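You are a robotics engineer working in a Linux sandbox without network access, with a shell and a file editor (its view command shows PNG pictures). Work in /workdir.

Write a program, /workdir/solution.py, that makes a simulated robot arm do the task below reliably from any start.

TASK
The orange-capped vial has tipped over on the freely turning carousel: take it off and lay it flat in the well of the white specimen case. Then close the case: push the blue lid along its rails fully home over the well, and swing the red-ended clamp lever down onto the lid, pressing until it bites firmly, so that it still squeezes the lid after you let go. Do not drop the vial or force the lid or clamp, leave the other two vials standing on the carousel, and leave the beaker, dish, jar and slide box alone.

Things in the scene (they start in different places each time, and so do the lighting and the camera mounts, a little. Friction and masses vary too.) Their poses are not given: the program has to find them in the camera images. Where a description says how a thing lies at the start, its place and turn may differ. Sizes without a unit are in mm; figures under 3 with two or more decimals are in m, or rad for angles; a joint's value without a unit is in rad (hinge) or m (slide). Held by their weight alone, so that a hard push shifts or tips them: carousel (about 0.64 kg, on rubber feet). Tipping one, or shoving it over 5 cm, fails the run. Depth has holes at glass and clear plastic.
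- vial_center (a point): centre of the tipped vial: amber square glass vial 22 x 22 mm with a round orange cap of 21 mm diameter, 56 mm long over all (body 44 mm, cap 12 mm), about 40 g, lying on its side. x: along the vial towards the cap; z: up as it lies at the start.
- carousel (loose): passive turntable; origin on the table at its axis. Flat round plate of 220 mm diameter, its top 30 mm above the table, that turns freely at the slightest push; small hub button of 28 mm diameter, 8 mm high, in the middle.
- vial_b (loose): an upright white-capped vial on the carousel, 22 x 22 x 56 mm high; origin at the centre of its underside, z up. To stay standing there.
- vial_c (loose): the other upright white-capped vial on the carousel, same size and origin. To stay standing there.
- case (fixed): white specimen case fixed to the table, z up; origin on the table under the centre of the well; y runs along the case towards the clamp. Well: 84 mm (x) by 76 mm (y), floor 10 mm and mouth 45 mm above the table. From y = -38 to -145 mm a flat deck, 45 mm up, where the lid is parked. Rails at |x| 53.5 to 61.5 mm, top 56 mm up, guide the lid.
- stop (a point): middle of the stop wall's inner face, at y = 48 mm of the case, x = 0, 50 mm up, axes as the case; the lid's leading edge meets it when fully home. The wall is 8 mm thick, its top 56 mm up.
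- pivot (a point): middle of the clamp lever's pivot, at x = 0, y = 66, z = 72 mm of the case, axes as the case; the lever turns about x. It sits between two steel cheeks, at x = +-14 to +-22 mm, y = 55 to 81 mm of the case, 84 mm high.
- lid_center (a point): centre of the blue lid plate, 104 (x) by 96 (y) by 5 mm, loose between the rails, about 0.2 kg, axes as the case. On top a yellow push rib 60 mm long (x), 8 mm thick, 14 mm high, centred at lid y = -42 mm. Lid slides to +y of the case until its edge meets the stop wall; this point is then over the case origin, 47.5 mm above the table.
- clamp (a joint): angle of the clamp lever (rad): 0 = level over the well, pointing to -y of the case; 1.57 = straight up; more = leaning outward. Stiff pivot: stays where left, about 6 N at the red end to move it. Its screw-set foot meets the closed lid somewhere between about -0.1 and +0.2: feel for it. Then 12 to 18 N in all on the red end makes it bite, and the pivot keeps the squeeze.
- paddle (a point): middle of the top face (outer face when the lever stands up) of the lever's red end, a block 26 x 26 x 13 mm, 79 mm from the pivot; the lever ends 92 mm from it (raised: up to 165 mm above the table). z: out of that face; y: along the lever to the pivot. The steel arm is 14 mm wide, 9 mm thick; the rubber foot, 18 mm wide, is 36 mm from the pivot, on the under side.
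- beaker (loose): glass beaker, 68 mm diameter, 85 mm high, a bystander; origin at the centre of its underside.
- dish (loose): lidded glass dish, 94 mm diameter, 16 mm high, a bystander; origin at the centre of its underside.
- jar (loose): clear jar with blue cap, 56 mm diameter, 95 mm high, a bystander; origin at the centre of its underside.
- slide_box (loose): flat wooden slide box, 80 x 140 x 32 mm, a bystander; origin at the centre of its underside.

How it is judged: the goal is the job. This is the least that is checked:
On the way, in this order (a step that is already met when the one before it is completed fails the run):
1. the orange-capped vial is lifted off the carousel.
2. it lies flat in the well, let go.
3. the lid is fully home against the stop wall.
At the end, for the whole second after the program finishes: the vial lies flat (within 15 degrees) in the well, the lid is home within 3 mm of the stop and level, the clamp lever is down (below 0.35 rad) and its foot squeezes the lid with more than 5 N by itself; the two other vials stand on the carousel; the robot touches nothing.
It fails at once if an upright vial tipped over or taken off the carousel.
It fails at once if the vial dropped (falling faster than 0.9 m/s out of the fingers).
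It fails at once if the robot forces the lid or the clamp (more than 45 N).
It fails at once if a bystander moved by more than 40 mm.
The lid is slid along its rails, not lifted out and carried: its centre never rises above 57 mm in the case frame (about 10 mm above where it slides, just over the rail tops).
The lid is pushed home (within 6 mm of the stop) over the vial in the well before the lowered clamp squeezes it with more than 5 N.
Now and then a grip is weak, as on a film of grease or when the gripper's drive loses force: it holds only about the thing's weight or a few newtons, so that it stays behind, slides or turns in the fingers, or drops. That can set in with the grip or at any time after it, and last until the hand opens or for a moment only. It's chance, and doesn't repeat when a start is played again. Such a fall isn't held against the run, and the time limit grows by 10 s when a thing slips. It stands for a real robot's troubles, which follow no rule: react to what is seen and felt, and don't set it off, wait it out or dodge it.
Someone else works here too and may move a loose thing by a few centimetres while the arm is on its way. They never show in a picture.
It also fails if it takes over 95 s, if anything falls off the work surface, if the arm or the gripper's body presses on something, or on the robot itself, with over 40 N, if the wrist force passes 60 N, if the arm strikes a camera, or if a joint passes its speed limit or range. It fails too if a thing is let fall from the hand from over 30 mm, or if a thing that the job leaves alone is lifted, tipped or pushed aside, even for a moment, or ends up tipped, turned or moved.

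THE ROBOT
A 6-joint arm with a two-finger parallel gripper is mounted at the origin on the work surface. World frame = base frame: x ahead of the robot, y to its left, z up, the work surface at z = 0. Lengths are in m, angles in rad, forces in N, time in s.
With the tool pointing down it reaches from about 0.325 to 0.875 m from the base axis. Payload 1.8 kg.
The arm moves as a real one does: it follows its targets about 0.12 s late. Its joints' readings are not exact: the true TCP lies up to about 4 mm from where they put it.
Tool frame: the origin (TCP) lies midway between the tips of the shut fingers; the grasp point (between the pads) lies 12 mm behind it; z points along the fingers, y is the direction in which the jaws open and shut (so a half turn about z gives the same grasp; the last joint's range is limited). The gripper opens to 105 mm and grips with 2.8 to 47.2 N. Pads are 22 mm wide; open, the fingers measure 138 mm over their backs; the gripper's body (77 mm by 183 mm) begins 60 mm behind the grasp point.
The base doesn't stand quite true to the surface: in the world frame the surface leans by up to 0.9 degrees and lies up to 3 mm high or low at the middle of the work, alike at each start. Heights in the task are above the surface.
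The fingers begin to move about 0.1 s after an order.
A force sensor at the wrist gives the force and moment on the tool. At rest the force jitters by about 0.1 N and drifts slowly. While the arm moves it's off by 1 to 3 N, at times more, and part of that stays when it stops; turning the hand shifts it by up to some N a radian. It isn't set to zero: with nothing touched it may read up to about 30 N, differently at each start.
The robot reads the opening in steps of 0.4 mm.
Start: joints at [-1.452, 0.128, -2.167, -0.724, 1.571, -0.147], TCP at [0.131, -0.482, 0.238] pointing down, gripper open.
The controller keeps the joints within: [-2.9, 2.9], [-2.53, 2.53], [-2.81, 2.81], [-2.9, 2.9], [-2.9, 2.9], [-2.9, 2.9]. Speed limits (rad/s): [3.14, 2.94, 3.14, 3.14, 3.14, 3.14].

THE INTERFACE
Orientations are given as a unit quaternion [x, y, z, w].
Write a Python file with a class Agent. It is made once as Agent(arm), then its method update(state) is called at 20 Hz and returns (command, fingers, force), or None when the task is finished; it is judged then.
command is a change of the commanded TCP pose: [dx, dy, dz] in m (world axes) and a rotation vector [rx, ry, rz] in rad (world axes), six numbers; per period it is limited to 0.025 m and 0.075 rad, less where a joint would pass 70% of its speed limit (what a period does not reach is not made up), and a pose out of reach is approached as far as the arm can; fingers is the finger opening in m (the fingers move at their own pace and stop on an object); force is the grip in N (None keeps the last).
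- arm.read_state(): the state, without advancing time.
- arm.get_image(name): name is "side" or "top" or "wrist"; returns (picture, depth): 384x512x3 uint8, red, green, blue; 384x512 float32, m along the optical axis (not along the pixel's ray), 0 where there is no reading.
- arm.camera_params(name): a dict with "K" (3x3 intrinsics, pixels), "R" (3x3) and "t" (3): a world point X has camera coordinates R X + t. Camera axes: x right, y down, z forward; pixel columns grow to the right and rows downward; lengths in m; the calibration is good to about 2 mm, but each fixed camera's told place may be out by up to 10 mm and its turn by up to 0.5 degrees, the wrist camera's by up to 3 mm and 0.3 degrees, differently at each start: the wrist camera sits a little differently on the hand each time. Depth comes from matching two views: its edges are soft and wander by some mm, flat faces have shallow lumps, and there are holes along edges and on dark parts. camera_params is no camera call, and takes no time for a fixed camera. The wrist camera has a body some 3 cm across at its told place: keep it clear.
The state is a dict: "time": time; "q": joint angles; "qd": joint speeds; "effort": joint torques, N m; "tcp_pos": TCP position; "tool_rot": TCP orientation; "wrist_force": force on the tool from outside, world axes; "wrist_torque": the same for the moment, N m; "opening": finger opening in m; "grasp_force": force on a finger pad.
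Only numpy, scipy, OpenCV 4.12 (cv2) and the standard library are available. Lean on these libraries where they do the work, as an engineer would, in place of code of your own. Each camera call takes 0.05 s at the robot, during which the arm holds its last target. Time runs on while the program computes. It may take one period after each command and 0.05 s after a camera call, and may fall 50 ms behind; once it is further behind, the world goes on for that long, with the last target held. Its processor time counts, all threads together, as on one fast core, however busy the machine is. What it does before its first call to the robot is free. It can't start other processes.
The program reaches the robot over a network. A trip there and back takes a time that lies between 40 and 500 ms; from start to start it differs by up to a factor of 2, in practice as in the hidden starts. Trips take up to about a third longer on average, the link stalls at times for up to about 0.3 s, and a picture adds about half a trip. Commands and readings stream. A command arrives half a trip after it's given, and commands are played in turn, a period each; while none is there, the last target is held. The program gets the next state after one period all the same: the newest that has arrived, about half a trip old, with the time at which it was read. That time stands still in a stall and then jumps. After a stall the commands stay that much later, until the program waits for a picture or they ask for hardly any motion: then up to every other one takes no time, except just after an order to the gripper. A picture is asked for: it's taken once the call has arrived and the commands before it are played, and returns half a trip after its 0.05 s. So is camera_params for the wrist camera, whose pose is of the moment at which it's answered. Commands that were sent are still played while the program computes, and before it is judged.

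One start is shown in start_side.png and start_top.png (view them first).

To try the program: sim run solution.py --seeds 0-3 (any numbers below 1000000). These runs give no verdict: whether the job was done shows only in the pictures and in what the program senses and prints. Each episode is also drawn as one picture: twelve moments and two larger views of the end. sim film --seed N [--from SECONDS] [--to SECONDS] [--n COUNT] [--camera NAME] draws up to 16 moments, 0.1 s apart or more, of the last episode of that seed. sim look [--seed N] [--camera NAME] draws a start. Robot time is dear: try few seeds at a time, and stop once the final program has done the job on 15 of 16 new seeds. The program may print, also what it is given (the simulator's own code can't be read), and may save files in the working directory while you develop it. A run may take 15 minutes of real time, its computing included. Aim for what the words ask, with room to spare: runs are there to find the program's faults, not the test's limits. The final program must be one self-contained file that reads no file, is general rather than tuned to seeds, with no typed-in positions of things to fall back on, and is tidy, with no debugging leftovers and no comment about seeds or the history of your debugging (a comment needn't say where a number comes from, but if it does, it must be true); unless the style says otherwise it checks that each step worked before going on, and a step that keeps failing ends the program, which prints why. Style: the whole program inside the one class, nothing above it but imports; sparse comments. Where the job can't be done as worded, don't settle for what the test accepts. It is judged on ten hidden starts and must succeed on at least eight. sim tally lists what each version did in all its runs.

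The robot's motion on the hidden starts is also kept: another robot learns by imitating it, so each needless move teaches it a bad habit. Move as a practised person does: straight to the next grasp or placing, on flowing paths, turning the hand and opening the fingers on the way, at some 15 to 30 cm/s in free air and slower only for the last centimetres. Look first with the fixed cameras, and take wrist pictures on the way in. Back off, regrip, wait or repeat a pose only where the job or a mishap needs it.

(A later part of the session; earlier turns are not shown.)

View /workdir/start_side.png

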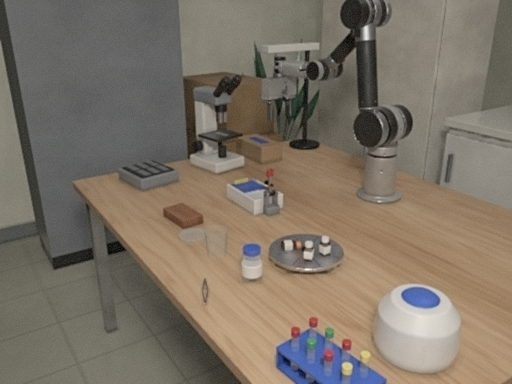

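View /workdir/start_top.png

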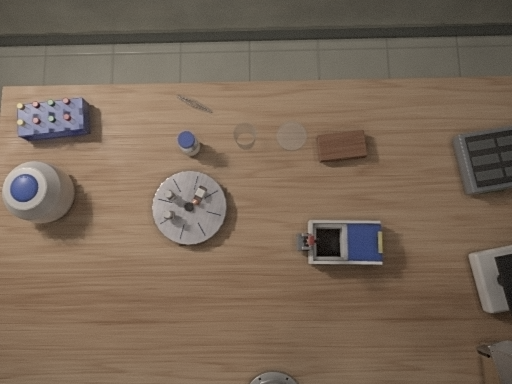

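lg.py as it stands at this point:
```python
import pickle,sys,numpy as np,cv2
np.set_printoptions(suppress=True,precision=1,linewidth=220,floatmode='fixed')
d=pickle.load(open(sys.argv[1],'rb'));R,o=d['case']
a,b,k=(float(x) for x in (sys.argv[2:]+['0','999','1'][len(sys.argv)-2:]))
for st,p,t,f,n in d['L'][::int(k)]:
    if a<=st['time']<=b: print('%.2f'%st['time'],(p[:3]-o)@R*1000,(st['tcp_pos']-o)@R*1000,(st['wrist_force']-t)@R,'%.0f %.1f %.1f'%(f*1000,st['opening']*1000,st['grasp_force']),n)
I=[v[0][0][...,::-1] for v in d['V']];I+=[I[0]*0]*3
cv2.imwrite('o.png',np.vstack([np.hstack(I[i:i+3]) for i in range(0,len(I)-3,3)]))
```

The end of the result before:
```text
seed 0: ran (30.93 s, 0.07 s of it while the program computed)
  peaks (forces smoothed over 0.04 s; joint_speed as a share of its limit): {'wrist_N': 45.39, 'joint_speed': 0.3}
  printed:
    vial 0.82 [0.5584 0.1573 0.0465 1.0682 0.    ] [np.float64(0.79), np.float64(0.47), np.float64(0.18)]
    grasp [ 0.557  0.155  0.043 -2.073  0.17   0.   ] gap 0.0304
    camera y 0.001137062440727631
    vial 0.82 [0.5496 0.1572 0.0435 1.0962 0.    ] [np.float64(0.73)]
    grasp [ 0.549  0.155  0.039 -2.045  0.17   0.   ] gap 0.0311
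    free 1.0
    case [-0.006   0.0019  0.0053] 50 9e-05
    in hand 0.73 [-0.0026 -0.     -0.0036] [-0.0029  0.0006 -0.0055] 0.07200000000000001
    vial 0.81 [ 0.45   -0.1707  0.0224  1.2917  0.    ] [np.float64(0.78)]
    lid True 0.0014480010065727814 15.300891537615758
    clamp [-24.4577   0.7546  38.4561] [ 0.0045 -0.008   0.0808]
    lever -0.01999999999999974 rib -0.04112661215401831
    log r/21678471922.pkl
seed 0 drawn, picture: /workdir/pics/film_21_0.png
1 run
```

```bash
cd /workdir; python3 lg.py r/21678471922.pkl 3.5 19 2; python3 lg.py r/21678471922.pkl 19 31 2
```

View /workdir/o.png

```text
3.52 [  7.7 319.6 132.1] [-22.1 227.6 173.2] [  7.3   6.5 -11.4] 42 42.0 0.0 pick/move
3.62 [ 11.8 332.3 126.6] [-14.2 251.7 162.8] [  6.2   5.7 -11.9] 42 42.0 0.0 pick/move
3.72 [ 14.0 338.9 123.8] [ -6.9 273.7 153.4] [  6.6   5.7 -10.5] 42 42.0 0.0 pick/move
3.83 [ 14.5 340.5 123.1] [  0.9 298.3 142.4] [  8.4   6.5 -10.3] 42 42.0 0.0 pick/move
3.92 [ 14.5 340.6 123.1] [  6.4 316.6 133.6] [  7.0   6.6 -11.1] 42 42.0 0.0 pick/look/hold
4.03 [ 14.9 339.5 125.1] [ 10.2 329.2 127.8] [-0.4  0.9 -0.2] 42 42.0 0.0 pick/move
4.52 [ 14.0 339.3 121.5] [ 14.9 339.7 124.9] [ 0.1 -0.1 -0.1] 42 42.0 0.0 pick/move
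4.62 [ 11.5 338.8 111.7] [ 14.8 339.8 124.4] [ 0.1 -0.3 -0.0] 42 42.0 0.0 pick/move
4.71 [  8.4 338.2  97.7] [ 14.7 339.9 124.1] [ 0.1 -0.2  0.1] 42 42.0 0.0 pick/move
4.83 [  6.8 337.8  82.9] [ 15.1 340.2 124.0] [-0.0 -0.1 -0.0] 42 42.0 0.0 pick/move
4.92 [  6.5 337.6  68.9] [ 16.4 341.0 122.8] [0.2 0.0 0.7] 42 42.0 0.0 pick/move
5.03 [  6.6 337.6  59.7] [ 16.1 341.4 114.4] [0.7 0.1 0.6] 42 42.0 0.0 pick/move
5.12 [  6.6 337.5  54.3] [ 12.9 340.7  99.6] [-1.3 -0.5 -0.3] 42 42.0 0.0 pick/move
5.22 [  6.6 337.5  49.3] [ 10.9 340.1  83.8] [ 1.0 -0.5  0.2] 42 42.0 0.0 pick/move
5.33 [  6.7 337.4  44.3] [ 10.0 339.7  69.0] [-0.1  0.1 -0.8] 42 42.0 0.0 pick/move
5.42 [  6.7 337.4  39.6] [  8.9 339.2  58.9] [-0.4  0.4 -1.1] 42 42.0 0.0 pick/move
5.52 [  6.7 337.4  37.2] [  8.4 338.9  53.3] [-0.3 -0.3  0.5] 42 42.0 0.0 pick/move
5.62 [  6.7 337.4  36.9] [  8.0 338.7  49.3] [-0.4  0.3  0.5] 42 42.0 0.0 pick/hold
5.72 [  6.7 337.4  36.9] [  7.4 338.4  44.3] [ 0.4 -0.3  0.7] 0 42.0 0.0 pick/set_fingers
5.81 [  6.7 337.4  36.9] [  6.4 338.0  39.0] [0.3 0.3 0.3] 0 42.0 0.0 pick/set_fingers
5.92 [  6.7 337.4  36.9] [  5.4 337.5  34.7] [0.3 0.0 0.1] 0 42.0 0.0 pick/set_fingers
6.02 [  6.7 337.4  36.9] [  5.4 337.6  34.4] [0.1 0.3 0.3] 0 42.0 0.0 pick/set_fingers
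6.12 [  6.7 337.4  36.9] [  5.5 337.6  34.4] [0.0 0.2 0.2] 0 35.7 0.0 pick/set_fingers
6.22 [  6.7 337.4  37.3] [  5.5 337.6  34.5] [0.0 0.1 0.4] 0 21.9 20.0 place/move
6.32 [  6.7 337.4  41.1] [  5.5 337.6  34.5] [0.1 0.2 0.5] 0 21.9 20.0 place/move
6.42 [  6.6 337.5  51.5] [  5.5 337.6  34.5] [0.0 0.2 0.4] 0 21.9 20.0 place/move
6.53 [  6.5 337.6  69.0] [  5.5 337.6  34.5] [0.0 0.2 0.5] 0 21.9 20.0 place/move
6.62 [  6.2 337.5  92.4] [  5.5 337.6  34.5] [0.1 0.4 0.5] 0 21.9 20.0 place/move
6.72 [  4.6 333.6 113.8] [  6.1 337.8  37.4] [ 0.3 -0.1 -0.6] 0 21.9 20.0 place/move
6.82 [  0.5 322.7 127.0] [  6.9 338.3  47.7] [ 0.3 -0.2 -1.4] 0 21.9 20.0 place/move
6.92 [ -6.3 303.8 132.8] [  8.5 339.1  66.4] [-1.0 -0.0 -0.0] 0 21.9 20.0 place/move
7.03 [-15.3 279.0 133.7] [  8.2 339.2  92.0] [ 0.4 -0.2 -0.1] 0 21.9 20.0 place/move
7.12 [-24.8 252.8 134.0] [  6.0 338.6 113.7] [-0.6  1.7  1.2] 0 21.9 20.0 place/move
7.22 [-34.3 226.5 134.2] [  1.4 330.1 129.4] [-0.5  1.8  0.5] 0 21.9 20.0 place/move
7.32 [-43.8 200.3 134.5] [ -5.7 311.8 135.2] [0.4 1.8 0.9] 0 21.9 20.0 place/move
7.42 [-53.3 174.1 134.8] [-17.2 284.5 133.2] [-1.4  1.0 -0.0] 0 21.9 20.0 place/move
7.52 [-62.7 147.9 135.1] [-25.6 260.2 132.9] [-0.2  0.6 -0.4] 0 21.9 20.0 place/move
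7.62 [-70.1 121.1 135.3] [-34.7 233.7 133.0] [-0.5  0.5 -0.9] 0 21.9 20.0 place/move
7.71 [-72.7  93.5 135.5] [-43.0 209.5 133.3] [-1.1  1.5 -0.4] 0 21.9 20.0 place/move
7.82 [-70.1  65.9 135.6] [-52.9 180.8 133.6] [-0.5  1.7 -0.7] 0 21.9 20.0 place/move
7.92 [-65.0  38.5 135.7] [-61.4 154.4 134.4] [-1.9  2.5  0.6] 0 21.9 20.0 place/move
8.02 [-59.5  12.2 135.8] [-66.3 127.4 136.7] [-1.3  0.0 -0.3] 0 21.9 20.0 place/move
8.12 [-51.0  -7.9 135.4] [-68.5  99.7 137.3] [-2.1  1.1  0.2] 0 21.9 20.0 place/move
8.22 [-35.6 -19.7 134.3] [-69.9  72.9 135.4] [-2.6  1.3 -0.4] 0 21.9 20.0 place/move
8.32 [-16.6 -24.6 132.8] [-66.4  46.4 134.5] [-1.3  0.2 -0.4] 0 21.9 20.0 place/move
8.42 [ -2.6 -26.5 131.6] [-59.4  20.4 136.8] [-1.8  0.1  0.4] 0 21.9 20.0 place/move
8.52 [  4.6 -27.5 131.0] [-49.6  -0.1 138.6] [-2.7  0.8 -0.1] 0 21.9 20.0 place/move
8.62 [  6.2 -27.8 130.8] [-34.5 -12.6 138.2] [-1.2 -0.8 -0.7] 0 21.9 20.0 place/move
8.72 [  6.2 -27.8 130.8] [-17.1 -19.4 136.0] [-0.7  0.5  0.8] 0 21.9 20.0 place/look/hold
8.82 [  6.0 -27.0 130.4] [ -3.1 -24.4 133.4] [ 0.5  0.2 -1.1] 0 21.9 20.0 place/move
9.39 [  5.6 -25.8 126.8] [  5.9 -27.1 129.9] [-0.1  0.4  0.1] 0 21.9 20.0 place/move
9.45 [  4.7 -22.7 116.9] [  5.9 -27.2 129.7] [0.1 0.4 0.0] 0 21.9 20.0 place/move
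9.60 [  3.2 -17.6 100.7] [  5.9 -27.2 129.5] [0.3 0.3 0.2] 0 21.9 20.0 place/move
9.69 [  1.5 -12.0  82.3] [  5.8 -27.2 129.2] [0.2 0.4 0.1] 0 21.9 20.0 place/move
9.79 [ 0.5 -8.2 67.1] [  5.5 -26.7 127.6] [-0.5  0.3 -0.0] 0 21.9 20.0 place/move
9.89 [ 0.1 -6.1 55.0] [  9.0 -26.0 125.0] [-0.1 -0.2  1.1] 0 21.9 20.0 place/move
9.99 [ 0.0 -4.8 43.1] [  9.0 -22.6 113.6] [-0.9  1.2 -0.1] 0 21.9 20.0 place/move
10.09 [ 0.0 -3.7 32.0] [  7.1 -17.2  95.6] [0.7 0.5 0.3] 0 21.9 20.0 place/move
10.20 [ 0.0 -3.2 25.4] [  4.4 -11.6  74.8] [-0.5  1.1 -0.9] 0 21.9 20.0 place/move
10.29 [ 0.0 -3.1 22.9] [ 3.0 -8.6 60.8] [ 0.1  0.1 -0.0] 0 21.9 20.0 place/move
10.39 [ 0.0 -3.0 20.9] [ 3.1 -6.9 49.1] [ 0.1  0.6 -0.3] 0 21.9 20.0 place/move
10.50 [ 0.0 -3.0 18.9] [ 3.1 -5.6 36.7] [0.5 0.1 0.8] 0 21.9 20.0 place/move
10.59 [ 0.0 -3.0 17.1] [ 1.8 -4.5 26.9] [ 0.1  0.5 -0.2] 0 21.9 20.0 place/move
10.69 [ 0.0 -3.0 16.1] [ 1.3 -4.0 21.6] [0.5 0.4 0.1] 0 21.9 20.0 place/move
10.79 [ 0.0 -3.0 16.0] [ 1.4 -4.0 20.7] [-0.2  0.0  0.2] 0 21.9 20.0 place/hold
10.89 [ 0.0 -3.0 16.0] [ 1.4 -3.8 19.9] [0.3 0.3 0.4] 32 21.9 20.0 place/set_fingers
11.00 [ 0.0 -3.0 16.0] [ 1.0 -3.6 17.7] [ 0.4  0.3 -0.2] 32 21.9 20.0 place/set_fingers
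11.09 [ 0.0 -3.0 16.0] [ 0.6 -3.4 15.8] [-1.4 -0.0  8.7] 32 21.9 20.0 place/set_fingers
11.19 [ 0.0 -3.0 16.0] [ 1.2 -3.3 15.8] [-1.5  0.9 10.4] 32 21.9 20.0 place/set_fingers
11.29 [ 0.0 -3.1 16.3] [ 1.1 -3.4 15.7] [0.3 0.2 0.8] 32 26.0 0.0 place/move
11.38 [ 0.0 -3.4 20.1] [ 1.0 -3.3 15.6] [-0.4  0.2 -0.0] 32 31.2 0.0 place/move
11.49 [ 0.0 -4.3 30.5] [ 1.1 -3.3 15.7] [-0.1  0.3  0.3] 32 32.0 0.0 place/move
11.60 [ 0.0 -6.9 47.3] [ 1.0 -3.3 15.5] [-0.2  0.3  0.3] 32 32.0 0.0 place/move
11.69 [  0.0 -15.6  64.5] [ 0.9 -3.3 15.4] [0.1 0.1 0.6] 32 32.0 0.0 place/move
11.80 [  0.0 -29.1  76.7] [-2.6 -2.2 14.4] [-0.0  0.4 -0.5] 32 32.0 0.0 place/move
11.90 [  0.0 -39.5  84.1] [-3.6 -1.8 23.0] [ 0.6  0.1 -0.6] 32 32.0 0.0 place/move
11.99 [  0.0 -44.2  87.4] [-2.6 -2.4 38.2] [ 0.4  0.9 -0.1] 32 32.0 0.0 place/move
12.09 [ -0.0 -45.0  88.0] [-3.3 -8.2 56.2] [0.9 1.3 0.4] 32 32.0 0.0 place/move
12.19 [ -0.0 -45.0  88.0] [ -4.4 -19.3  70.0] [ 0.1 -0.1  0.9] 32 32.0 0.0 locate_vial/look/hold
12.70 [ -1.5 -44.5  84.3] [ -1.3 -43.5  84.5] [ 0.0 -0.3 -0.2] 32 32.0 0.0 close_lid/move
12.80 [ -1.5 -51.5  84.3] [ -0.7 -44.2  85.6] [-0.2  0.1 -0.1] 32 32.0 0.0 close_lid/move
12.90 [ -1.3 -65.5  84.4] [ -0.4 -44.7  86.2] [-0.0 -0.1 -0.1] 32 32.0 0.0 close_lid/move
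13.00 [ -1.0 -86.4  84.5] [ -0.2 -45.0  86.5] [ 0.1 -0.2 -0.1] 32 32.0 0.0 close_lid/move
13.10 [  -0.7 -112.6   84.7] [ -0.1 -46.9  86.6] [ 0.0  0.8 -0.4] 32 32.0 0.0 close_lid/move
13.20 [  -0.4 -136.5   84.8] [  0.1 -53.9  87.0] [-0.2  0.6  0.3] 32 32.0 0.0 close_lid/move
13.30 [  -0.2 -153.6   84.2] [  0.8 -68.0  88.1] [ 0.8  0.7 -0.8] 32 32.0 0.0 close_lid/move
13.41 [  -0.0 -162.7   78.7] [  1.9 -91.3  90.5] [ 0.6  0.8 -0.2] 32 32.0 0.0 close_lid/move
13.50 [  -0.0 -164.6   67.9] [   2.7 -115.0   92.1] [-0.6  0.0 -0.3] 32 32.0 0.0 close_lid/move
13.60 [   0.0 -162.4   59.2] [   2.8 -139.0   92.3] [-0.3 -0.5 -1.1] 32 32.0 0.0 close_lid/move
13.71 [   0.0 -158.2   56.1] [   3.0 -157.8   91.1] [-0.5 -1.1  0.3] 32 32.0 0.0 close_lid/move
13.80 [   0.0 -153.2   55.5] [   1.6 -165.0   83.9] [-0.5 -1.9  0.7] 32 32.0 0.0 close_lid/move
13.90 [   0.0 -148.2   55.5] [   1.2 -166.7   71.8] [-0.2 -0.9  0.3] 32 32.0 0.0 close_lid/move
14.00 [  -0.0 -141.2   55.5] [   1.5 -166.9   61.6] [-0.3  0.1 -0.0] 32 32.0 0.0 close_lid/move
14.10 [  -0.0 -131.5   55.5] [   1.6 -165.6   58.1] [-0.3 -0.5  0.3] 32 32.0 0.0 close_lid/move
14.20 [   0.0 -121.5   55.5] [   1.2 -159.6   57.3] [-0.0 -0.3  0.1] 32 32.0 0.0 close_lid/move
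14.29 [   0.0 -111.5   55.5] [   0.8 -153.1   56.3] [ 0.1 -0.2  0.2] 32 32.0 0.0 close_lid/move
14.40 [   0.0 -101.5   55.5] [   0.6 -144.3   55.5] [ 0.5 -2.4  0.2] 32 32.0 0.4 close_lid/move
14.50 [ -0.0 -91.5  55.5] [   0.7 -134.1   55.9] [-0.0 -0.3 -0.2] 32 32.0 0.3 close_lid/move
14.61 [  0.0 -81.5  55.5] [   1.2 -122.8   57.0] [ 0.2 -1.2 -0.2] 32 32.0 0.3 close_lid/move
14.70 [  0.0 -71.7  55.5] [   1.5 -113.5   57.6] [ 0.0 -0.9 -0.9] 32 32.0 0.3 close_lid/move
14.80 [  0.0 -65.0  55.5] [   1.5 -103.4   57.8] [-0.1 -1.0 -0.1] 32 32.0 0.3 close_lid/move
14.90 [ -0.0 -63.3  55.5] [  1.5 -93.4  57.8] [-0.4 -1.5 -1.0] 32 32.0 0.3 close_lid/move
15.00 [ -0.0 -62.8  55.5] [  1.5 -83.4  57.8] [-0.3 -1.4 -0.9] 32 32.0 0.3 close_lid/move
15.10 [  0.0 -62.3  55.5] [  1.5 -73.8  57.8] [-0.4  0.0  0.0] 32 32.0 0.2 close_lid/move
15.21 [  0.0 -61.8  55.5] [  1.5 -66.9  57.8] [-0.1 -0.6 -0.4] 32 32.0 0.2 close_lid/move
15.30 [ -0.0 -61.3  55.5] [  1.5 -65.1  57.8] [-0.0 -0.8 -0.7] 32 32.0 0.2 close_lid/move
15.41 [  0.0 -60.8  55.5] [  1.6 -64.8  57.9] [ 0.0 -1.1 -0.4] 32 32.0 0.3 close_lid/move
15.51 [ -0.0 -60.3  55.5] [  1.5 -64.5  57.9] [-0.1 -1.1 -0.6] 32 32.0 0.3 close_lid/move
15.60 [ -0.0 -59.8  55.5] [  1.5 -64.1  57.9] [ 0.2 -1.3 -0.5] 32 32.0 0.3 close_lid/move
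15.70 [ -0.0 -59.3  55.5] [  1.5 -63.5  57.9] [ 0.1 -0.9 -0.5] 32 32.0 0.3 close_lid/move
15.80 [  0.0 -58.8  55.5] [  1.5 -63.0  57.9] [ 0.0 -0.8 -0.6] 32 32.0 0.3 close_lid/move
15.90 [  0.0 -58.3  55.5] [  1.5 -62.4  57.9] [ 0.1 -0.9 -0.5] 32 32.0 0.3 close_lid/move
16.00 [ -0.0 -57.8  55.5] [  1.5 -61.9  57.9] [ 0.0 -0.9 -0.3] 32 32.0 0.3 close_lid/move
16.10 [ -0.0 -57.3  55.5] [  1.5 -61.4  57.9] [ 0.2 -0.8 -0.3] 32 32.0 0.3 close_lid/move
16.20 [ -0.0 -56.8  55.5] [  1.5 -60.9  57.9] [ 0.0 -1.1 -0.5] 32 32.0 0.3 close_lid/move
16.30 [ -0.0 -56.3  55.5] [  1.5 -60.4  57.9] [ 0.1 -1.1 -0.4] 32 32.0 0.3 close_lid/move
16.40 [ -0.0 -55.8  55.5] [  1.5 -59.9  57.9] [-0.3 -1.2 -0.3] 32 32.0 0.3 close_lid/move
16.50 [ -0.0 -55.3  55.5] [  1.5 -59.4  57.9] [ 0.0 -0.9 -0.4] 32 32.0 0.3 close_lid/move
16.59 [  0.0 -54.8  55.5] [  1.5 -58.9  57.8] [-0.1 -1.1 -0.4] 32 32.0 0.3 close_lid/move
16.71 [ -0.0 -54.3  55.5] [  1.5 -58.8  57.9] [-0.5 -3.1 -0.7] 32 32.0 1.4 close_lid/move
16.79 [ -0.0 -53.8  55.5] [  1.5 -58.7  57.9] [-0.9 -5.5 -1.1] 32 32.0 2.5 close_lid/move
16.90 [ -0.0 -53.5  55.5] [  1.5 -58.6  58.0] [-1.8 -8.4 -0.5] 32 32.0 4.1 close_lid/hold
17.00 [ -0.0 -53.5  55.5] [  1.6 -58.5  58.1] [ -2.7 -11.1  -0.2] 32 32.0 5.3 close_lid/hold
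17.10 [ -0.0 -53.5  55.5] [  1.6 -58.5  58.1] [ -2.9 -12.2   0.1] 32 32.0 6.0 close_lid/hold
17.20 [ -0.0 -53.5  55.5] [  1.6 -58.5  58.2] [ -3.3 -14.1   0.2] 32 32.0 6.8 close_lid/hold
17.30 [ -0.0 -53.5  55.5] [  1.6 -58.5  58.2] [ -3.8 -15.4   0.3] 32 32.0 7.5 close_lid/hold
17.41 [ -0.0 -53.5  55.5] [  1.6 -58.4  58.2] [ -3.6 -15.3   0.2] 0 32.0 7.5 close_clamp/hold
17.51 [ -0.0 -54.2  56.8] [  1.6 -58.4  58.2] [ -3.7 -15.5   0.3] 0 32.0 7.5 close_clamp/move
17.61 [ -0.0 -57.4  63.0] [  1.6 -58.4  58.2] [ -3.9 -15.3   0.4] 0 32.0 7.5 close_clamp/move
17.70 [  0.0 -61.3  74.7] [  1.6 -58.4  58.2] [ -3.7 -15.3   0.3] 0 32.0 7.5 close_clamp/move
17.81 [  0.0 -58.0  87.6] [  1.6 -58.5  58.3] [ -2.8 -15.2   0.3] 0 26.8 7.4 close_clamp/move
17.90 [  0.0 -46.0 101.8] [  2.4 -58.5  60.2] [-1.3 -5.2 -1.1] 0 11.5 2.7 close_clamp/move
18.00 [ -0.0 -29.2 120.0] [  1.2 -57.9  64.3] [-0.3 -5.2 -1.7] 0 1.5 2.6 close_clamp/move
18.10 [  0.0 -10.9 139.9] [ -0.4 -56.9  73.4] [-0.8 -0.9 -0.9] 0 0.4 0.0 close_clamp/move
18.20 [ -0.0   7.5 159.9] [  0.0 -56.7  87.5] [-0.4 -2.6 -1.3] 0 0.4 0.0 close_clamp/move
18.30 [  0.0  27.3 177.4] [  2.3 -49.0 103.3] [ 0.8 -1.0 -0.3] 0 0.4 0.0 close_clamp/move
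18.40 [  0.0  50.0 187.6] [  3.6 -33.7 121.2] [ 0.0 -0.1 -0.4] 0 0.4 0.0 close_clamp/move
18.50 [  0.0  73.6 190.0] [  2.8 -15.1 140.5] [-0.1 -1.0 -1.1] 0 0.4 0.0 close_clamp/move
18.60 [  0.0  95.1 190.0] [ -0.8   4.4 158.2] [-1.9  0.3 -1.4] 0 0.4 0.0 close_clamp/move
18.71 [  0.0 110.9 188.2] [ -0.8  25.4 177.8] [ 0.3 -0.1 -0.3] 0 0.4 0.0 close_clamp/move
18.81 [  0.0 119.3 180.4] [ -0.1  47.2 189.8] [ 0.3  1.4 -0.2] 0 0.4 0.0 close_clamp/move
18.91 [ -0.0 120.5 167.0] [ -0.5  70.5 193.5] [ 0.4 -0.2 -1.9] 0 0.4 0.0 close_clamp/move
19.01 [ -0.0 118.3 152.8] [ -0.5  92.2 195.4] [ 0.0 -1.0 -2.8] 0 0.4 0.0 close_clamp/move
19.10 [  0.0 116.1 143.2] [ -0.3 107.7 194.1] [-0.2 -0.3 -2.1] 0 0.4 0.0 close_clamp/move
19.20 [  0.0 112.1 141.3] [ -1.8 117.2 186.0] [-1.7 -0.4 -3.0] 0 0.4 0.0 close_clamp/move
19.31 [  0.0 106.6 143.5] [  2.7 120.2 175.4] [-0.3 -0.7 -2.3] 0 0.4 0.0 close_clamp/move
19.40 [  0.0 101.1 145.5] [  2.9 119.5 162.1] [ 0.2 -1.1 -4.3] 0 0.4 0.0 close_clamp/move
19.51 [  0.0  96.2 147.1] [  1.4 119.0 149.2] [ 0.2 -0.4 -3.5] 0 0.4 0.0 close_clamp/move
19.60 [ -0.0  91.1 148.4] [  0.9 115.7 145.5] [ 0.1  0.1 -4.0] 0 0.4 0.0 close_clamp/move
19.70 [ -0.0  83.9 149.7] [  1.1 108.8 145.2] [ 0.2 -0.7 -3.7] 0 0.4 0.0 close_clamp/move
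19.80 [ -0.0  75.9 150.3] [  1.0 101.0 146.1] [-0.5 -0.5 -3.5] 0 0.4 0.0 close_clamp/move
19.90 [  0.0  67.9 150.2] [  1.0  96.2 147.9] [ 2.1  3.7 -8.9] 0 0.4 3.0 close_clamp/move
20.00 [ -0.0  59.9 149.2] [  0.9  90.8 149.6] [ 2.2  5.3 -8.1] 0 0.4 3.0 close_clamp/move
20.11 [  0.0  52.1 147.5] [  1.0  83.5 151.1] [-0.4  5.4 -3.6] 0 0.4 3.2 close_clamp/move
20.20 [ -0.0  44.5 144.9] [  1.0  76.2 152.0] [-2.4  5.7 -2.0] 0 0.4 3.2 close_clamp/move
20.30 [ -0.0  37.2 141.6] [  1.0  68.0 152.2] [-3.7  6.3 -0.3] 0 0.4 3.2 close_clamp/move
20.40 [  0.0  30.3 137.6] [  1.1  59.9 151.5] [-5.0  5.7  1.9] 0 0.4 3.2 close_clamp/move
20.50 [ -0.0  23.9 132.8] [  1.0  52.1 150.4] [-4.0  5.7 -2.0] 0 0.4 3.0 close_clamp/move
20.61 [ -0.0  18.0 127.5] [  1.4  44.1 149.7] [-1.3  7.2 -3.6] 0 0.4 2.8 close_clamp/move
20.70 [  0.0  12.6 121.4] [  1.9  37.3 148.4] [-2.1  7.0 -2.6] 0 0.4 2.8 close_clamp/move
20.80 [ -0.0   7.3 113.4] [  2.0  30.0 144.7] [-4.5  5.1  1.2] 0 0.4 2.9 close_clamp/move
20.90 [ -0.0   3.5 106.2] [  2.2  23.1 140.2] [-5.3  4.0  2.6] 0 0.4 2.9 close_clamp/move
21.00 [ -0.0   2.4 103.6] [  2.3  16.7 135.1] [-6.0  2.5  4.8] 0 0.4 2.9 close_clamp/move
21.10 [  0.0   2.2 103.1] [  2.4  10.7 129.2] [-5.1  2.7  5.5] 0 0.4 2.9 close_clamp/move
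21.20 [  0.0   2.0 102.6] [  3.0   4.9 122.3] [-4.6  2.7  5.7] 0 0.4 2.9 close_clamp/move
21.30 [  0.0   1.8 102.1] [  2.9   0.3 114.6] [-4.1 -0.2  5.9] 0 0.4 2.9 close_clamp/move
21.40 [  0.0   1.7 101.7] [  2.9  -1.6 110.5] [-3.1 -1.7  6.4] 0 0.4 2.8 close_clamp/move
21.49 [  0.0   1.5 101.2] [  3.0  -2.0 109.9] [-4.0 -1.0  6.2] 0 0.4 2.8 close_clamp/move
21.61 [  0.0   1.3 100.7] [  3.1  -1.8 109.8] [-3.7 -1.1  6.1] 0 0.4 2.7 close_clamp/move
21.70 [  0.0   1.1 100.3] [  3.3  -1.9 109.2] [-3.2 -2.3  6.7] 0 0.4 2.9 close_clamp/move
21.81 [ 0.0  1.0 99.8] [  3.4  -1.9 108.5] [-3.0 -2.4  7.0] 0 0.4 2.9 close_clamp/move
21.91 [ 0.0  0.8 99.3] [  3.5  -1.9 108.1] [-2.9 -2.1  7.2] 0 0.4 2.9 close_clamp/move
22.00 [ 0.0  0.7 98.8] [  3.6  -2.0 107.7] [-3.6 -2.4  7.3] 0 0.4 2.9 close_clamp/move
22.10 [ 0.0  0.5 98.4] [  3.5  -2.3 107.2] [-2.9 -0.7  6.4] 0 0.4 2.8 close_clamp/move
22.20 [ 0.0  0.4 97.9] [  3.6  -2.6 106.7] [-3.3 -0.5  6.0] 0 0.4 2.8 close_clamp/move
22.31 [ 0.0  0.2 97.4] [  3.6  -2.8 106.2] [-3.7 -0.7  6.2] 0 0.4 2.8 close_clamp/move
22.41 [ 0.0  0.1 96.9] [  3.5  -3.0 105.7] [-2.1 -1.1  6.3] 0 0.4 2.8 close_clamp/move
22.50 [ 0.0 -0.1 96.4] [  3.5  -3.1 105.3] [-2.2 -1.3  6.4] 0 0.4 2.8 close_clamp/move
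22.61 [ 0.0 -0.2 96.0] [  3.5  -3.3 104.8] [-2.6 -1.7  6.6] 0 0.4 2.8 close_clamp/move
22.69 [-0.0 -0.3 95.5] [  3.5  -3.5 104.4] [-2.4 -1.9  6.6] 0 0.4 2.8 close_clamp/move
22.80 [ 0.0 -0.5 95.0] [  3.5  -3.7 103.9] [-2.5 -1.9  6.4] 0 0.4 2.8 close_clamp/move
22.89 [-0.0 -0.6 94.5] [  3.5  -3.8 103.5] [-2.5 -1.8  6.7] 0 0.4 2.8 close_clamp/move
23.00 [ 0.0 -0.7 94.0] [  3.5  -4.0 103.0] [-2.8 -2.5  6.7] 0 0.4 2.8 close_clamp/move
23.10 [ 0.0 -0.9 93.6] [  3.5  -4.2 102.5] [-2.8 -2.5  6.8] 0 0.4 2.9 close_clamp/move
23.20 [ 0.0 -1.0 93.1] [  3.5  -4.3 102.0] [-3.1 -2.8  6.8] 0 0.4 2.9 close_clamp/move
23.31 [ 0.0 -1.1 92.6] [  3.5  -4.5 101.5] [-3.1 -2.9  6.8] 0 0.4 2.9 close_clamp/move
23.39 [ 0.0 -1.2 92.1] [  3.5  -4.6 101.1] [-3.1 -3.1  6.8] 0 0.4 2.9 close_clamp/move
23.50 [ 0.0 -1.3 91.6] [  3.6  -4.8 100.6] [-3.1 -3.2  6.8] 0 0.4 2.9 close_clamp/move
23.61 [-0.0 -1.4 91.1] [  3.6  -4.9 100.1] [-3.0 -3.6  6.8] 0 0.4 2.9 close_clamp/move
23.70 [ 0.0 -1.5 90.6] [ 3.6 -5.1 99.6] [-3.2 -3.7  7.0] 0 0.4 2.9 close_clamp/move
23.80 [-0.0 -1.6 90.1] [ 3.6 -5.2 99.1] [-2.9 -3.7  6.9] 0 0.4 2.9 close_clamp/move
23.90 [-0.0 -1.7 89.7] [ 3.6 -5.3 98.7] [-2.9 -3.6  6.8] 0 0.4 2.9 close_clamp/move
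24.01 [ 0.0 -1.8 89.2] [ 3.6 -5.4 98.1] [-3.2 -3.9  6.8] 0 0.4 2.9 close_clamp/move
24.10 [ 0.0 -1.9 88.7] [ 3.6 -5.6 97.7] [-2.9 -3.8  6.7] 0 0.4 2.9 close_clamp/move
24.19 [ 0.0 -2.0 88.2] [ 3.6 -5.7 97.2] [-2.8 -3.9  6.7] 0 0.4 2.9 close_clamp/move
24.30 [-0.0 -2.1 87.7] [ 3.6 -5.8 96.7] [-2.6 -4.0  6.7] 0 0.4 2.9 close_clamp/move
24.41 [ 0.0 -2.2 87.2] [ 3.7 -5.9 96.2] [-2.8 -4.0  6.8] 0 0.4 2.9 close_clamp/move
24.50 [ 0.0 -2.3 86.7] [ 3.7 -6.0 95.8] [-2.8 -4.3  6.7] 0 0.4 2.9 close_clamp/move
24.60 [-0.0 -2.4 86.2] [ 3.7 -6.1 95.3] [-2.7 -3.9  6.9] 0 0.4 2.9 close_clamp/move
24.70 [-0.0 -2.4 85.7] [ 3.7 -6.2 94.8] [-3.0 -4.2  6.6] 0 0.4 2.9 close_clamp/move
24.80 [ 0.0 -2.5 85.2] [ 3.7 -6.3 94.3] [-3.0 -4.1  6.7] 0 0.4 2.9 close_clamp/move
24.91 [-0.0 -2.6 84.7] [ 3.7 -6.4 93.8] [-2.9 -4.1  6.7] 0 0.4 2.9 close_clamp/move
25.00 [-0.0 -2.6 84.2] [ 3.7 -6.5 93.3] [-2.9 -4.6  6.6] 0 0.4 2.9 close_clamp/move
25.10 [-0.0 -2.7 83.7] [ 3.7 -6.6 92.8] [-2.8 -4.6  6.6] 0 0.4 2.9 close_clamp/move
25.21 [ 0.0 -2.8 83.2] [ 3.8 -6.7 92.3] [-2.6 -4.6  6.8] 0 0.4 2.9 close_clamp/move
25.30 [ 0.0 -2.8 82.7] [ 3.8 -6.7 91.9] [-2.6 -4.7  6.6] 0 0.4 2.9 close_clamp/move
25.41 [ 0.0 -2.9 82.2] [ 3.8 -6.8 91.3] [-2.7 -4.5  6.5] 0 0.4 2.9 close_clamp/move
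25.50 [-0.0 -2.9 81.7] [ 3.8 -6.9 90.9] [-2.5 -4.6  6.5] 0 0.4 2.9 close_clamp/move
25.60 [ 0.0 -3.0 81.2] [ 3.8 -6.9 90.4] [-2.4 -5.1  6.5] 0 0.4 2.9 close_clamp/move
25.71 [ 0.0 -3.0 80.7] [ 3.8 -7.0 89.8] [-2.7 -5.0  6.6] 0 0.4 2.9 close_clamp/move
25.81 [ 0.0 -3.1 80.3] [ 3.8 -7.1 89.4] [-2.5 -5.0  6.7] 0 0.4 2.9 close_clamp/move
25.90 [-0.0 -3.1 79.8] [ 3.8 -7.1 88.9] [-2.5 -4.9  6.6] 0 0.4 2.9 close_clamp/move
26.00 [ 0.0 -3.1 79.3] [ 3.8 -7.2 88.4] [-2.5 -5.1  6.6] 0 0.4 2.9 close_clamp/move
26.11 [-0.0 -3.2 78.8] [ 3.9 -7.3 87.9] [-2.2 -5.3  6.8] 0 0.4 2.9 close_clamp/move
26.20 [ 0.0 -3.2 78.3] [ 3.9 -7.3 87.4] [-2.5 -5.5  6.3] 0 0.4 2.9 close_clamp/move
26.31 [ 0.0 -3.2 77.8] [ 3.9 -7.4 86.9] [-2.3 -5.4  6.2] 0 0.4 2.9 close_clamp/move
26.41 [ 0.0 -3.2 77.3] [ 3.9 -7.4 86.4] [-2.2 -5.4  6.2] 0 0.4 2.9 close_clamp/move
26.50 [-0.0 -3.3 76.8] [ 3.9 -7.4 85.9] [-2.3 -5.4  6.5] 0 0.4 2.9 close_clamp/move
26.61 [-0.0 -3.3 76.3] [ 3.9 -7.5 85.4] [-2.2 -5.5  6.5] 0 0.4 2.9 close_clamp/move
26.70 [-0.0 -3.3 75.8] [ 3.9 -7.5 84.9] [-2.3 -5.3  6.1] 0 0.4 2.9 close_clamp/move
26.80 [-0.0 -3.3 75.3] [ 3.9 -7.6 84.5] [-2.2 -5.8  6.2] 0 0.4 2.9 close_clamp/move
26.90 [ 0.0 -3.3 74.8] [ 3.9 -7.6 84.0] [-2.3 -5.8  6.1] 0 0.4 3.0 close_clamp/move
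26.92 [-0.0 -3.3 74.3] [ 3.9 -7.6 83.9] [-2.2 -5.7  6.1] 0 0.4 3.0 close_clamp/move
26.92 [-0.0 -3.3 73.8] [ 3.9 -7.6 83.9] [-2.2 -5.7  6.1] 0 0.4 3.0 close_clamp/move
27.20 [ 0.0 -3.3 73.3] [ 4.0 -7.7 82.5] [-2.2 -6.3  6.6] 0 0.4 3.2 close_clamp/move
27.30 [ 0.0 -3.3 72.8] [ 4.0 -7.7 82.4] [-2.7 -6.2  7.2] 0 0.4 3.5 close_clamp/move
27.41 [-0.0 -3.3 72.3] [ 4.1 -7.7 82.3] [-4.2 -6.1  8.2] 0 0.4 3.9 close_clamp/move
27.51 [ 0.0 -3.3 71.8] [ 4.2 -7.8 82.0] [-7.3 -5.8 12.6] 0 0.4 6.1 close_clamp/move
27.60 [ 0.0 -3.3 71.8] [ 4.2 -7.8 81.7] [-10.6  -6.3  17.7] 0 0.4 8.7 close_clamp/hold
27.70 [ 0.0 -3.3 71.8] [ 4.3 -7.8 81.5] [-12.3  -6.5  21.2] 0 0.4 10.5 close_clamp/hold
27.80 [ 0.0 -3.3 71.8] [ 4.3 -7.9 81.3] [-15.7  -6.1  26.2] 0 0.4 13.0 close_clamp/hold
27.90 [ 0.0 -3.3 71.8] [ 4.4 -7.9 81.1] [-19.0  -6.1  31.1] 0 0.4 15.5 close_clamp/hold
28.01 [ 0.0 -3.3 71.8] [ 4.5 -7.9 80.9] [-22.7  -5.9  36.5] 0 0.4 18.2 close_clamp/hold
28.11 [ 0.0 -3.3 71.8] [ 4.5 -8.0 80.8] [-24.1  -5.7  38.5] 0 0.4 19.2 close_clamp/hold
28.19 [ 0.0 -3.3 73.2] [ 4.5 -8.0 80.8] [-24.1  -5.8  38.4] 0 0.4 19.1 close_clamp/move
28.31 [ 0.0 -3.4 80.2] [ 4.5 -8.0 80.8] [-23.9  -5.8  38.2] 0 0.4 19.1 close_clamp/move
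28.40 [ 0.0 -3.3 94.2] [ 4.5 -8.0 80.8] [-24.0  -5.7  38.2] 0 0.4 19.1 close_clamp/move
28.50 [  0.0   0.1 112.7] [ 4.5 -8.0 80.8] [-23.9  -5.8  38.2] 0 0.4 19.1 close_clamp/move
28.60 [ -0.0   8.0 130.0] [ 4.5 -7.9 80.9] [-21.9  -5.9  33.4] 0 0.4 16.7 close_clamp/move
28.70 [  0.0  15.4 142.3] [ 1.8 -6.9 82.2] [ 0.4 -0.5  0.2] 0 0.4 0.1 close_clamp/move
28.80 [  0.0  19.1 148.6] [-2.8 -5.3 90.2] [ 0.2 -0.8 -0.4] 0 0.4 0.0 close_clamp/move
28.90 [  0.0  20.0 150.0] [ -3.5  -4.7 107.7] [-0.1 -1.0 -0.4] 0 0.4 0.0 close_clamp/move
29.00 [  0.0  20.0 150.0] [ -2.0  -0.0 127.4] [ 1.1 -0.2  1.4] 0 0.4 0.0 close_clamp/look/hold
29.11 [  0.8  16.9 151.6] [ -1.2   7.2 142.8] [0.6 0.6 1.3] 0 0.4 0.0
```

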